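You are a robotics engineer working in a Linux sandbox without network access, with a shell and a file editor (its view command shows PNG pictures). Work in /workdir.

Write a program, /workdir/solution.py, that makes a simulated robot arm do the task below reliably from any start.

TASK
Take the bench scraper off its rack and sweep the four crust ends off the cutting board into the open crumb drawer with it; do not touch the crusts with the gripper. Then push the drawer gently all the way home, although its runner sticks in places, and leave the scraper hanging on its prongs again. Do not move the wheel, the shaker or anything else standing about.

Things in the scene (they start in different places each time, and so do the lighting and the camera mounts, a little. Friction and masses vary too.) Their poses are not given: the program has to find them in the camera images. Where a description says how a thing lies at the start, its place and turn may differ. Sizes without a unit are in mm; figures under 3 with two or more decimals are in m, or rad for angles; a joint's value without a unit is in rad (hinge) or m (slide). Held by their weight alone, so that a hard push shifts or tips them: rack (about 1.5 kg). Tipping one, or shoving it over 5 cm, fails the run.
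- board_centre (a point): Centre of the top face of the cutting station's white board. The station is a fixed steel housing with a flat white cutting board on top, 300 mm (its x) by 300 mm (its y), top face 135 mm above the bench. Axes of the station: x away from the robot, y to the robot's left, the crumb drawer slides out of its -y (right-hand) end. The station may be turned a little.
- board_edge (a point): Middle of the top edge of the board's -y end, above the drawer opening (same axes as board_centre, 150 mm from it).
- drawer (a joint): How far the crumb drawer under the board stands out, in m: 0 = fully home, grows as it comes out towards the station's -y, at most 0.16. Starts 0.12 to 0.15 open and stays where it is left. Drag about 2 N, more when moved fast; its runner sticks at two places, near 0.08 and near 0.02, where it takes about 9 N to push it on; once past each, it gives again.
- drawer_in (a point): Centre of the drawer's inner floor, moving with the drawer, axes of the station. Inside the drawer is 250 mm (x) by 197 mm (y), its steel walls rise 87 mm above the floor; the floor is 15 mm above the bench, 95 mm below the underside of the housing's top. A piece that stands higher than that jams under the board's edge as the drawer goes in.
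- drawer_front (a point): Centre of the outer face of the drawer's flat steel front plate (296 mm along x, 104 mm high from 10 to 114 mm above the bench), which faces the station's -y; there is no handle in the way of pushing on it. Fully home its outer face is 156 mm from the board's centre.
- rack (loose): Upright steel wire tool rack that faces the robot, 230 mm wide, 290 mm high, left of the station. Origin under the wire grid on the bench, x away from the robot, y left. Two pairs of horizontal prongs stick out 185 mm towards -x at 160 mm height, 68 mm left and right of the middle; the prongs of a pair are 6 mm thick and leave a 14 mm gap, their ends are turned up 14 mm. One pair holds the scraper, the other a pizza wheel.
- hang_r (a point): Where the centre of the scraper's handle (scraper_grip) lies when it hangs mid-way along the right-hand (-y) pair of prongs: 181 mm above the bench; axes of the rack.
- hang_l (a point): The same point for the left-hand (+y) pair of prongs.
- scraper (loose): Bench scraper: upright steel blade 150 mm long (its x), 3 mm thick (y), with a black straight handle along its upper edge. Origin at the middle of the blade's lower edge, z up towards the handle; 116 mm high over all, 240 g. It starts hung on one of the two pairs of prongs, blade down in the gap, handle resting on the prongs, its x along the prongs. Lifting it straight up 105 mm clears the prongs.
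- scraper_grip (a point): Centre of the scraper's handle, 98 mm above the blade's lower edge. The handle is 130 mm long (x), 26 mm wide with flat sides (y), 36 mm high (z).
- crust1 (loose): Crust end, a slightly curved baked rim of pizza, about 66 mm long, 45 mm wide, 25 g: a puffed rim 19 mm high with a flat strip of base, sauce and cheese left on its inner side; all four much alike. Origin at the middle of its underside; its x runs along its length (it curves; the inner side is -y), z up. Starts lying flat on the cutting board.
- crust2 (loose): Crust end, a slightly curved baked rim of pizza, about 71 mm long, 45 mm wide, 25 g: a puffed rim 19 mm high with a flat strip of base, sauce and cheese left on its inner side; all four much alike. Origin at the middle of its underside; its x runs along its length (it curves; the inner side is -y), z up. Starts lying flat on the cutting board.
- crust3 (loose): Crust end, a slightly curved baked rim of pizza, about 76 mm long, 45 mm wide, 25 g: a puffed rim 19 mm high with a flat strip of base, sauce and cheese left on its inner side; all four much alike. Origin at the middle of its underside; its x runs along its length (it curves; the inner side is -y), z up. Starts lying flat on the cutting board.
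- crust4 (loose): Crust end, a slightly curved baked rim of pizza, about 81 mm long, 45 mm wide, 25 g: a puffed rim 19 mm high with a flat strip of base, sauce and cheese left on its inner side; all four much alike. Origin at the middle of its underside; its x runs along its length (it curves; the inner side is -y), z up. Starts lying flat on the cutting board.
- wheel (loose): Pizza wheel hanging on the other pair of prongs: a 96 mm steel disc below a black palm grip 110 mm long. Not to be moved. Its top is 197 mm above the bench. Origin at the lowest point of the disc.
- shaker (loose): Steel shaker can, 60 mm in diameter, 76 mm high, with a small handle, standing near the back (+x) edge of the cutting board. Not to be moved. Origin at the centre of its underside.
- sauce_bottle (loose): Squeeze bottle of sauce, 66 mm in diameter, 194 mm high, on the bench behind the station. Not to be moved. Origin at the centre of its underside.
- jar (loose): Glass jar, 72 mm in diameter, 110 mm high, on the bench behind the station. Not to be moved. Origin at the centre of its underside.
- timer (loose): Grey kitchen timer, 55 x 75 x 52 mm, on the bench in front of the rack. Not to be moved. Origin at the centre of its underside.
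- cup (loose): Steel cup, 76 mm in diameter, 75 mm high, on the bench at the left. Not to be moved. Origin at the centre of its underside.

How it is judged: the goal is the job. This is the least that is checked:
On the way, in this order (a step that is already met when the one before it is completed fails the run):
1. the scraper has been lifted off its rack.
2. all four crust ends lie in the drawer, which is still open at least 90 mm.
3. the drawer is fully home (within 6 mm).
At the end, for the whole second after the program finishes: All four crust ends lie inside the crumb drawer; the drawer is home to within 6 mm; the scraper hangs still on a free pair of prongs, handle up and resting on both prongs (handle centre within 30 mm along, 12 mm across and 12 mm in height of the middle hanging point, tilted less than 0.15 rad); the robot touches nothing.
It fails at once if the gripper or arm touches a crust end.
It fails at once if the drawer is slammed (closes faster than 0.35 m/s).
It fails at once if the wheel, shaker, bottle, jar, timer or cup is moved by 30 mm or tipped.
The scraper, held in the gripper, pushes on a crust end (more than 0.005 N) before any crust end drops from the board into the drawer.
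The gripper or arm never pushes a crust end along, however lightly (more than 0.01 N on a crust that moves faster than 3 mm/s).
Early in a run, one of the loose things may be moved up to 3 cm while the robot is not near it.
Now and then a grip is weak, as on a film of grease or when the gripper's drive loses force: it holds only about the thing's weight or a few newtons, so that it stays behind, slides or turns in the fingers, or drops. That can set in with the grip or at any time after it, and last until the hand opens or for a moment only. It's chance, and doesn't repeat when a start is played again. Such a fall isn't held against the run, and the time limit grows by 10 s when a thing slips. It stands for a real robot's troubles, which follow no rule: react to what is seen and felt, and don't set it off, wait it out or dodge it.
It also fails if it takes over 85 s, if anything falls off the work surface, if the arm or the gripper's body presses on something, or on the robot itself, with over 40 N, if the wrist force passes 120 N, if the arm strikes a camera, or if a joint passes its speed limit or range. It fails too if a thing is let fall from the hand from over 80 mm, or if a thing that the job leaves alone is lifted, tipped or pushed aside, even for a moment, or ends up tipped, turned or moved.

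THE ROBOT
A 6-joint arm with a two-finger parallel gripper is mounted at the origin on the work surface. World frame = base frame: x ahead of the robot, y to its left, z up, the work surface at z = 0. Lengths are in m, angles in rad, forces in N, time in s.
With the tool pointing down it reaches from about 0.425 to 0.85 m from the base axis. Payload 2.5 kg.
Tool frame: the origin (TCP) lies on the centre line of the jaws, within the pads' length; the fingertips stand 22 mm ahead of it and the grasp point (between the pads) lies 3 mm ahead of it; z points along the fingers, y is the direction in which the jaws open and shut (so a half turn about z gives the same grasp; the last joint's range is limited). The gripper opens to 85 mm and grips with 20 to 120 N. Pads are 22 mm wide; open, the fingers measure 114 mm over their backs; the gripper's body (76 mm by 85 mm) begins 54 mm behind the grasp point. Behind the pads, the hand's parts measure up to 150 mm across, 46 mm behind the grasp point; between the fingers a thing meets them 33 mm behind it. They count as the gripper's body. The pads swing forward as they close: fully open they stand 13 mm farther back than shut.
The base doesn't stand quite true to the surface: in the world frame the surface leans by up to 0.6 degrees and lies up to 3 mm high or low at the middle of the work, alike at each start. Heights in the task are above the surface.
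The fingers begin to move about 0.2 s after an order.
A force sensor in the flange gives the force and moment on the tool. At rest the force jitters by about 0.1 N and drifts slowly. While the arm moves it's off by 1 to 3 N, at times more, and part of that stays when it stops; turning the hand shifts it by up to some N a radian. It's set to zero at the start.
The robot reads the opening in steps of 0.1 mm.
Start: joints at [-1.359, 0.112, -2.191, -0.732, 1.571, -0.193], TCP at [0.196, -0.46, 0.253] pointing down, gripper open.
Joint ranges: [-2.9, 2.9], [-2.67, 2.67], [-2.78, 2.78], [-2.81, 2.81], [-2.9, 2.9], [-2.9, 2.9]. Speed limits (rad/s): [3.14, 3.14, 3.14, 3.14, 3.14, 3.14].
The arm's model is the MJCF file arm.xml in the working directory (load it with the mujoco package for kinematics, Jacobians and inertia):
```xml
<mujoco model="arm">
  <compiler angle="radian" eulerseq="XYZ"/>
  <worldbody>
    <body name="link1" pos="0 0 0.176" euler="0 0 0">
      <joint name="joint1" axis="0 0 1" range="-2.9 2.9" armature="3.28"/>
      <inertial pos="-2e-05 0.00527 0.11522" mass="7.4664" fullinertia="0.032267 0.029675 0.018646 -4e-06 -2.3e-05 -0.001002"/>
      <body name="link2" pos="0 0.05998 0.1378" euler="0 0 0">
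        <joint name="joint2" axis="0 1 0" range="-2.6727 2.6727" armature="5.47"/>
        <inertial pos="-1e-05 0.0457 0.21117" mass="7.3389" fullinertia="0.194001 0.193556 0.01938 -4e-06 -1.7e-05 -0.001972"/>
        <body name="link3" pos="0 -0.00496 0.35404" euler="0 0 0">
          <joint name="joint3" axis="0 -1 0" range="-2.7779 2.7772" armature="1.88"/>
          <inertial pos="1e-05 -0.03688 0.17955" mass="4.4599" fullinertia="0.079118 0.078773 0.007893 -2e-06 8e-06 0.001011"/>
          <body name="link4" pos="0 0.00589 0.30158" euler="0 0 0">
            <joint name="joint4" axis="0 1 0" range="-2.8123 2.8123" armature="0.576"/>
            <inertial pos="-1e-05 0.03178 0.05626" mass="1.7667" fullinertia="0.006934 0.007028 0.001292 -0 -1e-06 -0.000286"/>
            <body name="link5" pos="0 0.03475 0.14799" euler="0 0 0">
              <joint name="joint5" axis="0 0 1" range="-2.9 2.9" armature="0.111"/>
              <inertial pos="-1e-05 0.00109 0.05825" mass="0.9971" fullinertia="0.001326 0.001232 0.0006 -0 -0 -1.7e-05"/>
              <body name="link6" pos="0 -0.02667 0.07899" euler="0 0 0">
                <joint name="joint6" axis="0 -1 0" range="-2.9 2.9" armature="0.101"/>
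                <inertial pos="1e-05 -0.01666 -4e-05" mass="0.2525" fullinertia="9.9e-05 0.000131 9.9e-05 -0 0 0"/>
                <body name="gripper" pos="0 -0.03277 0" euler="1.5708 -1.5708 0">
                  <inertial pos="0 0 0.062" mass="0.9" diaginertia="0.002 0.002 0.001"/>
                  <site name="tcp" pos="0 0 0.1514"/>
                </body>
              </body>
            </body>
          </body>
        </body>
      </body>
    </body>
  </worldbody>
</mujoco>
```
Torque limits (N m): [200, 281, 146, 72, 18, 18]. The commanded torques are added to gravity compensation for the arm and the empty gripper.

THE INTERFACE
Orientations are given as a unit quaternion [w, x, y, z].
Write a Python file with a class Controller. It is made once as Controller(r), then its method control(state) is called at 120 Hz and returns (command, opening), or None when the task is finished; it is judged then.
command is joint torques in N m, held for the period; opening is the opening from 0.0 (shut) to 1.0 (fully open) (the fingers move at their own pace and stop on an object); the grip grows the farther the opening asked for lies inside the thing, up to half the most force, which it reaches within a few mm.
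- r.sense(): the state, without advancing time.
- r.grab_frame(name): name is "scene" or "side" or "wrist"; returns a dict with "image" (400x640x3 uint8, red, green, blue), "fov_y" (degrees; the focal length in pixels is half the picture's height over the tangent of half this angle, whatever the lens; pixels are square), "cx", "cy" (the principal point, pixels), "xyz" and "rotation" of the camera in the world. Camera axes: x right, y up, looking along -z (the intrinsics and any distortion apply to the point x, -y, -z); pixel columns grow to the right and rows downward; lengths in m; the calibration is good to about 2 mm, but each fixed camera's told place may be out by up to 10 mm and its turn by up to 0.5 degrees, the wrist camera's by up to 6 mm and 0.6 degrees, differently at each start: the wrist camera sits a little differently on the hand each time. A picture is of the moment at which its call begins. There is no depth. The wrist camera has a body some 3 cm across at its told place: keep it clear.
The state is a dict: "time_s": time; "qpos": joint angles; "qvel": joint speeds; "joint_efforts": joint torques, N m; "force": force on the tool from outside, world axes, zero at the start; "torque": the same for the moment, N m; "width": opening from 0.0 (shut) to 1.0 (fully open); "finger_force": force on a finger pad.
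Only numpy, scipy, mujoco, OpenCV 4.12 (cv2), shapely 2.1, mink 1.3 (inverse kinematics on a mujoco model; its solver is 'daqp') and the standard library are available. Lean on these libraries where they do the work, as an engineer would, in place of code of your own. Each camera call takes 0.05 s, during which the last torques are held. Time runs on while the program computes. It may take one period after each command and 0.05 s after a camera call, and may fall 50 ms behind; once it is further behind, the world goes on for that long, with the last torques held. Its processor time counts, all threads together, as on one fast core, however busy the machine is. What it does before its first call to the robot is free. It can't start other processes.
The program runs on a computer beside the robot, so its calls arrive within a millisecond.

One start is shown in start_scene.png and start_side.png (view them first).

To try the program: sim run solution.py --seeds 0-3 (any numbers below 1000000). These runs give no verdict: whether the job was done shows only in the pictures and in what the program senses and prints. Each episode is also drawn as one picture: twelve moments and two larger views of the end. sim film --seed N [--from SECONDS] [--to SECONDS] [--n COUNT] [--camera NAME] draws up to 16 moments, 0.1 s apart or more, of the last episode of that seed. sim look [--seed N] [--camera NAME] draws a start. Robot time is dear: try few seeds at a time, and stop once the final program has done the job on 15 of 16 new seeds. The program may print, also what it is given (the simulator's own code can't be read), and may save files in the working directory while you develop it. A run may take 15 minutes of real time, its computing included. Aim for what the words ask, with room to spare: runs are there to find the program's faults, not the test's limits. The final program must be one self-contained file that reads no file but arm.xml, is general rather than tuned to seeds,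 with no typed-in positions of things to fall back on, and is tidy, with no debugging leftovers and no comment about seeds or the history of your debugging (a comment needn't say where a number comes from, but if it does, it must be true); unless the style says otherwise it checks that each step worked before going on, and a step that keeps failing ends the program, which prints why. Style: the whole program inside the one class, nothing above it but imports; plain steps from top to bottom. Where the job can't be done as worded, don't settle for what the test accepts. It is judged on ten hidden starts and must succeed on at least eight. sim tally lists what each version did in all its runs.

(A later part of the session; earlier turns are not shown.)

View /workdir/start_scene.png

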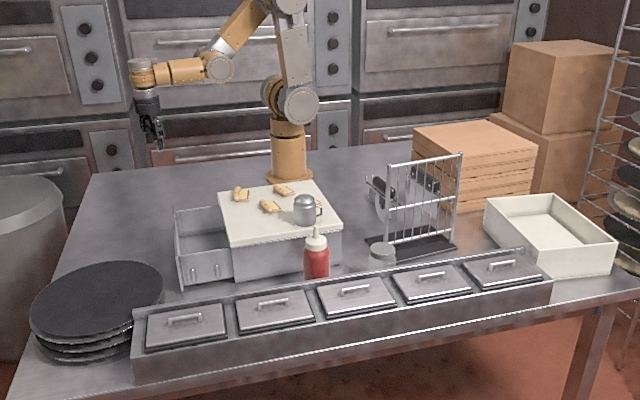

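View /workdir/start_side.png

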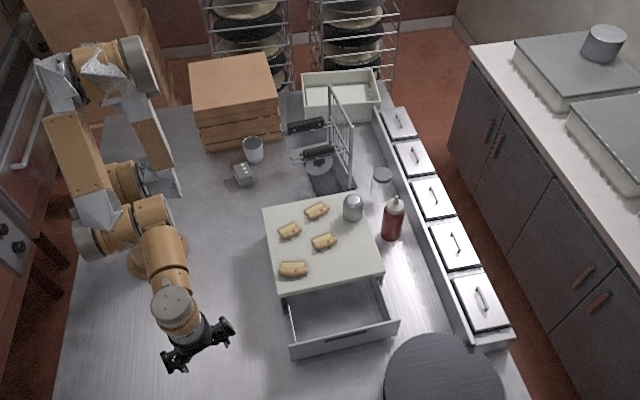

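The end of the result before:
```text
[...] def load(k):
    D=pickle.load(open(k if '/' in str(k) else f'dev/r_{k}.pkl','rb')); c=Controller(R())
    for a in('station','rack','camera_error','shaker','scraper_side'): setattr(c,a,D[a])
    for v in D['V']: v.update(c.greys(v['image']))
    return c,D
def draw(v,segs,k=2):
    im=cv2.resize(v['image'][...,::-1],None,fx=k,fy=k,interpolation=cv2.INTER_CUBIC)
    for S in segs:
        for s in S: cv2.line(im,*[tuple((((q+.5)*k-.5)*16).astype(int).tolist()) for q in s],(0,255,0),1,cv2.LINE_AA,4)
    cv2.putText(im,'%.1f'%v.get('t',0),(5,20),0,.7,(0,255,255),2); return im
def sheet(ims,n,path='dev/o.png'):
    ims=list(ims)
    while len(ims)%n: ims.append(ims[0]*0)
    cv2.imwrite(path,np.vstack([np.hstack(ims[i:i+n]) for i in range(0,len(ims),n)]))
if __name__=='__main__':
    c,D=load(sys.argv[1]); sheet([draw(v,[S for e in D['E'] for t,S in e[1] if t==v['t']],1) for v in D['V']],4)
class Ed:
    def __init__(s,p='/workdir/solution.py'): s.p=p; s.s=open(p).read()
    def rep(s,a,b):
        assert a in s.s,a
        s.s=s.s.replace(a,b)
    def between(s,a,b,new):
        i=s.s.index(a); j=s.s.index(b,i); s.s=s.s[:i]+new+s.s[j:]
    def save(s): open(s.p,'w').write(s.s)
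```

```bash
cd /workdir; ls dev; ls dev/side | head -3; cat dev/t21.py; grep -l "side/" dev/*.py; sed -n 700,740p solution.py
```

```text
base.py
cal.pkl
cal2.pkl
cal3.pkl
ed.py
ends.py
ev.py
go.sh
inj.py
inject.txt
o.png
o0.png
o1.png
o5.png
o6.png
off.py
p0.pkl
p0.py
p1.body
p1.py
p1_3272651.pkl
p2.body
p2.py
p2_143996.pkl
p2_143997.pkl
p2_144084.pkl
p2_144086.pkl
p3.pkl
p3.py
plansim.py
r_22836.pkl
r_29672.pkl
r_31700.pkl
r_32731.pkl
r_4095.pkl
r_472.pkl
r_4850.pkl
r_49897.pkl
r_59181.pkl
r_68723.pkl
r_73268.pkl
r_84554.pkl
r_87768.pkl
r_94880.pkl
r_96323.pkl
r_98821.pkl
run.py
s_keep.py
side
survey.txt
sv.py
t1.py
t10.py
t11.py
t12.py
t13.py
t14.py
t15.py
t16.py
t17.py
t18.py
t19.py
t2.py
t20.py
t21.py
t3.py
t4.py
t5.py
t6.py
t7.py
t8.py
t9.py
v.py
vis.py
wrap.py
0.png
1.png
10.png
from off import *
# crust seed on start pictures
c,D=load(73268); v0=D['V'][0]; c.camera_error['side']=np.zeros(6); N=[];M=[]
for f in sorted(glob.glob('dev/side/*.png')):
    v=dict(v0,image=cv2.imread(f)[...,::-1].copy()); b=c.crust_blobs(v,c.pose(z=.135),(.33,.85),(-.35,.35)); a=[round(len(x)*4e-3,1) for x in b]
    if len(a)!=4 or min(a)<2.5: print(f,a,[x.mean(0).round(2) for x in b])
    M.append(np.median([x.mean(0) for x in b if len(x)*4e-6<2.5*.0037],0))
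print(np.min(M,0),np.max(M,0))
ims=[]
for p in sorted(glob.glob('dev/r_*.pkl'),key=os.path.getmtime):
    c,D=load(p); V=[v for v in D['V'] if v['name']=='wrist']; side=D['V'][0]; ce=c.camera_error; c.camera_error={'side':np.zeros(6),'wrist':np.zeros(6)}
    mid=c.pose(*np.median([x.mean(0) for x in c.crust_blobs(side,c.pose(z=.135),(.33,.85),(-.35,.35))],0),.135); B=c.outline(side,mid,c.box(.15,.15,0))
    t=time.process_time(); r,sc=c.search([side,*V[1:3]],mid,B,0,(.1,.1),.005,.24); t=time.process_time()-t; s=f'{p[6:-4]:6} board {((r-c.station)[:2,3]*1e3).round()} {sc:.2f} {t:.2f}s'
    c.camera_error=ce; true=c.scraper_side; left=c.station@c.pose(.04,.37,-.135)
    r,q0=c.fit_rack(V[3],left@c.pose(.0925),1,(.1,.12),.3); r,q=c.fit_rack(V[4],r,1,(.04,.04),.08)
    m={k:sum(c.match_ends(V[4],r,e)[1] for e in c.rack_outlines(V[4],r,k)[1:]) for k in(1,-1)}
    c.rack,q2=c.fit_rack(V[5],r,true,(.04,.04),.08); c.scraper=c.fit_handle(V[5]); off=np.linalg.solve(c.hang_pose(),c.scraper)
    sh=c.handle_shade(V[5]); keep=c.scraper
    s+=f' q {q:.2f} {q2:.2f} margin {m[true]-m[-true]:.2f} off {(off[:2,3]*1e3).round(1)} {off[1,0]*1e3:.0f} shade {sh:.2f}'
    ims.append(draw(V[5],[c.project(V[5],c.scraper,c.outline(V[5],c.scraper,c.handle()+(0,0,.098)))]+[c.project(V[5],c.rack,e) for e in c.rack_outlines(V[5],c.rack,true)[:2]],3)[30:730,(780 if true>0 else 340):(1560 if true>0 else 1120)])
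    H=[v for v in V if abs(v['tool'][2,3]-.337)<.012 and v['t']>20 and v['tool'][1,3]>.1]
    if H:
        v=H[0]; out=[]
        for d in ((0,0),(0,.02),(0,-.02),(.015,.015),(0,.01)):
            old=c.rack@c.pose(*d); rk,q=c.fit_rack(v,old,true,(.04,.04),0,False); _,u=c.fit_rack(v,old,true,(.001,.001),0,False); out.append(f'{q-u:.2f}/{np.linalg.solve(c.rack,rk)[1,3]*1e3:.0f}')
        s+=' moved '+' '.join(out)
    print(s)
sheet([cv2.resize(i,None,fx=.62,fy=.62,interpolation=cv2.INTER_AREA) for i in ims],4)
dev/t20.py
dev/t21.py

    def feel(self, shift, speed, limit, unloaded=None):
        """Moves by shift until a lasting force against the motion reaches limit; returns whether it did."""
        if unloaded is None:
            unloaded = yield from self.rest_force()
        start, length = self.target, np.linalg.norm(shift)
        for gone in np.arange(0, length, speed * self.DT):
            if (unloaded - self.force) @ shift / length > limit:
                if (unloaded - (yield from self.rest_force())) @ shift / length > 0.6 * limit:
                    return True
            yield self.servo(self.pose(*shift * gone / length) @ start)
        return False

    def set_jaws(self, opening):
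        """Orders an opening and waits until the fingers have stopped."""
        self.opening = opening
        yield from self.wait(0.3)
        for _ in range(15):
            before = self.state["width"]
            yield from self.wait(0.1)
            if abs(self.state["width"] - before) < 0.003:
                return
```

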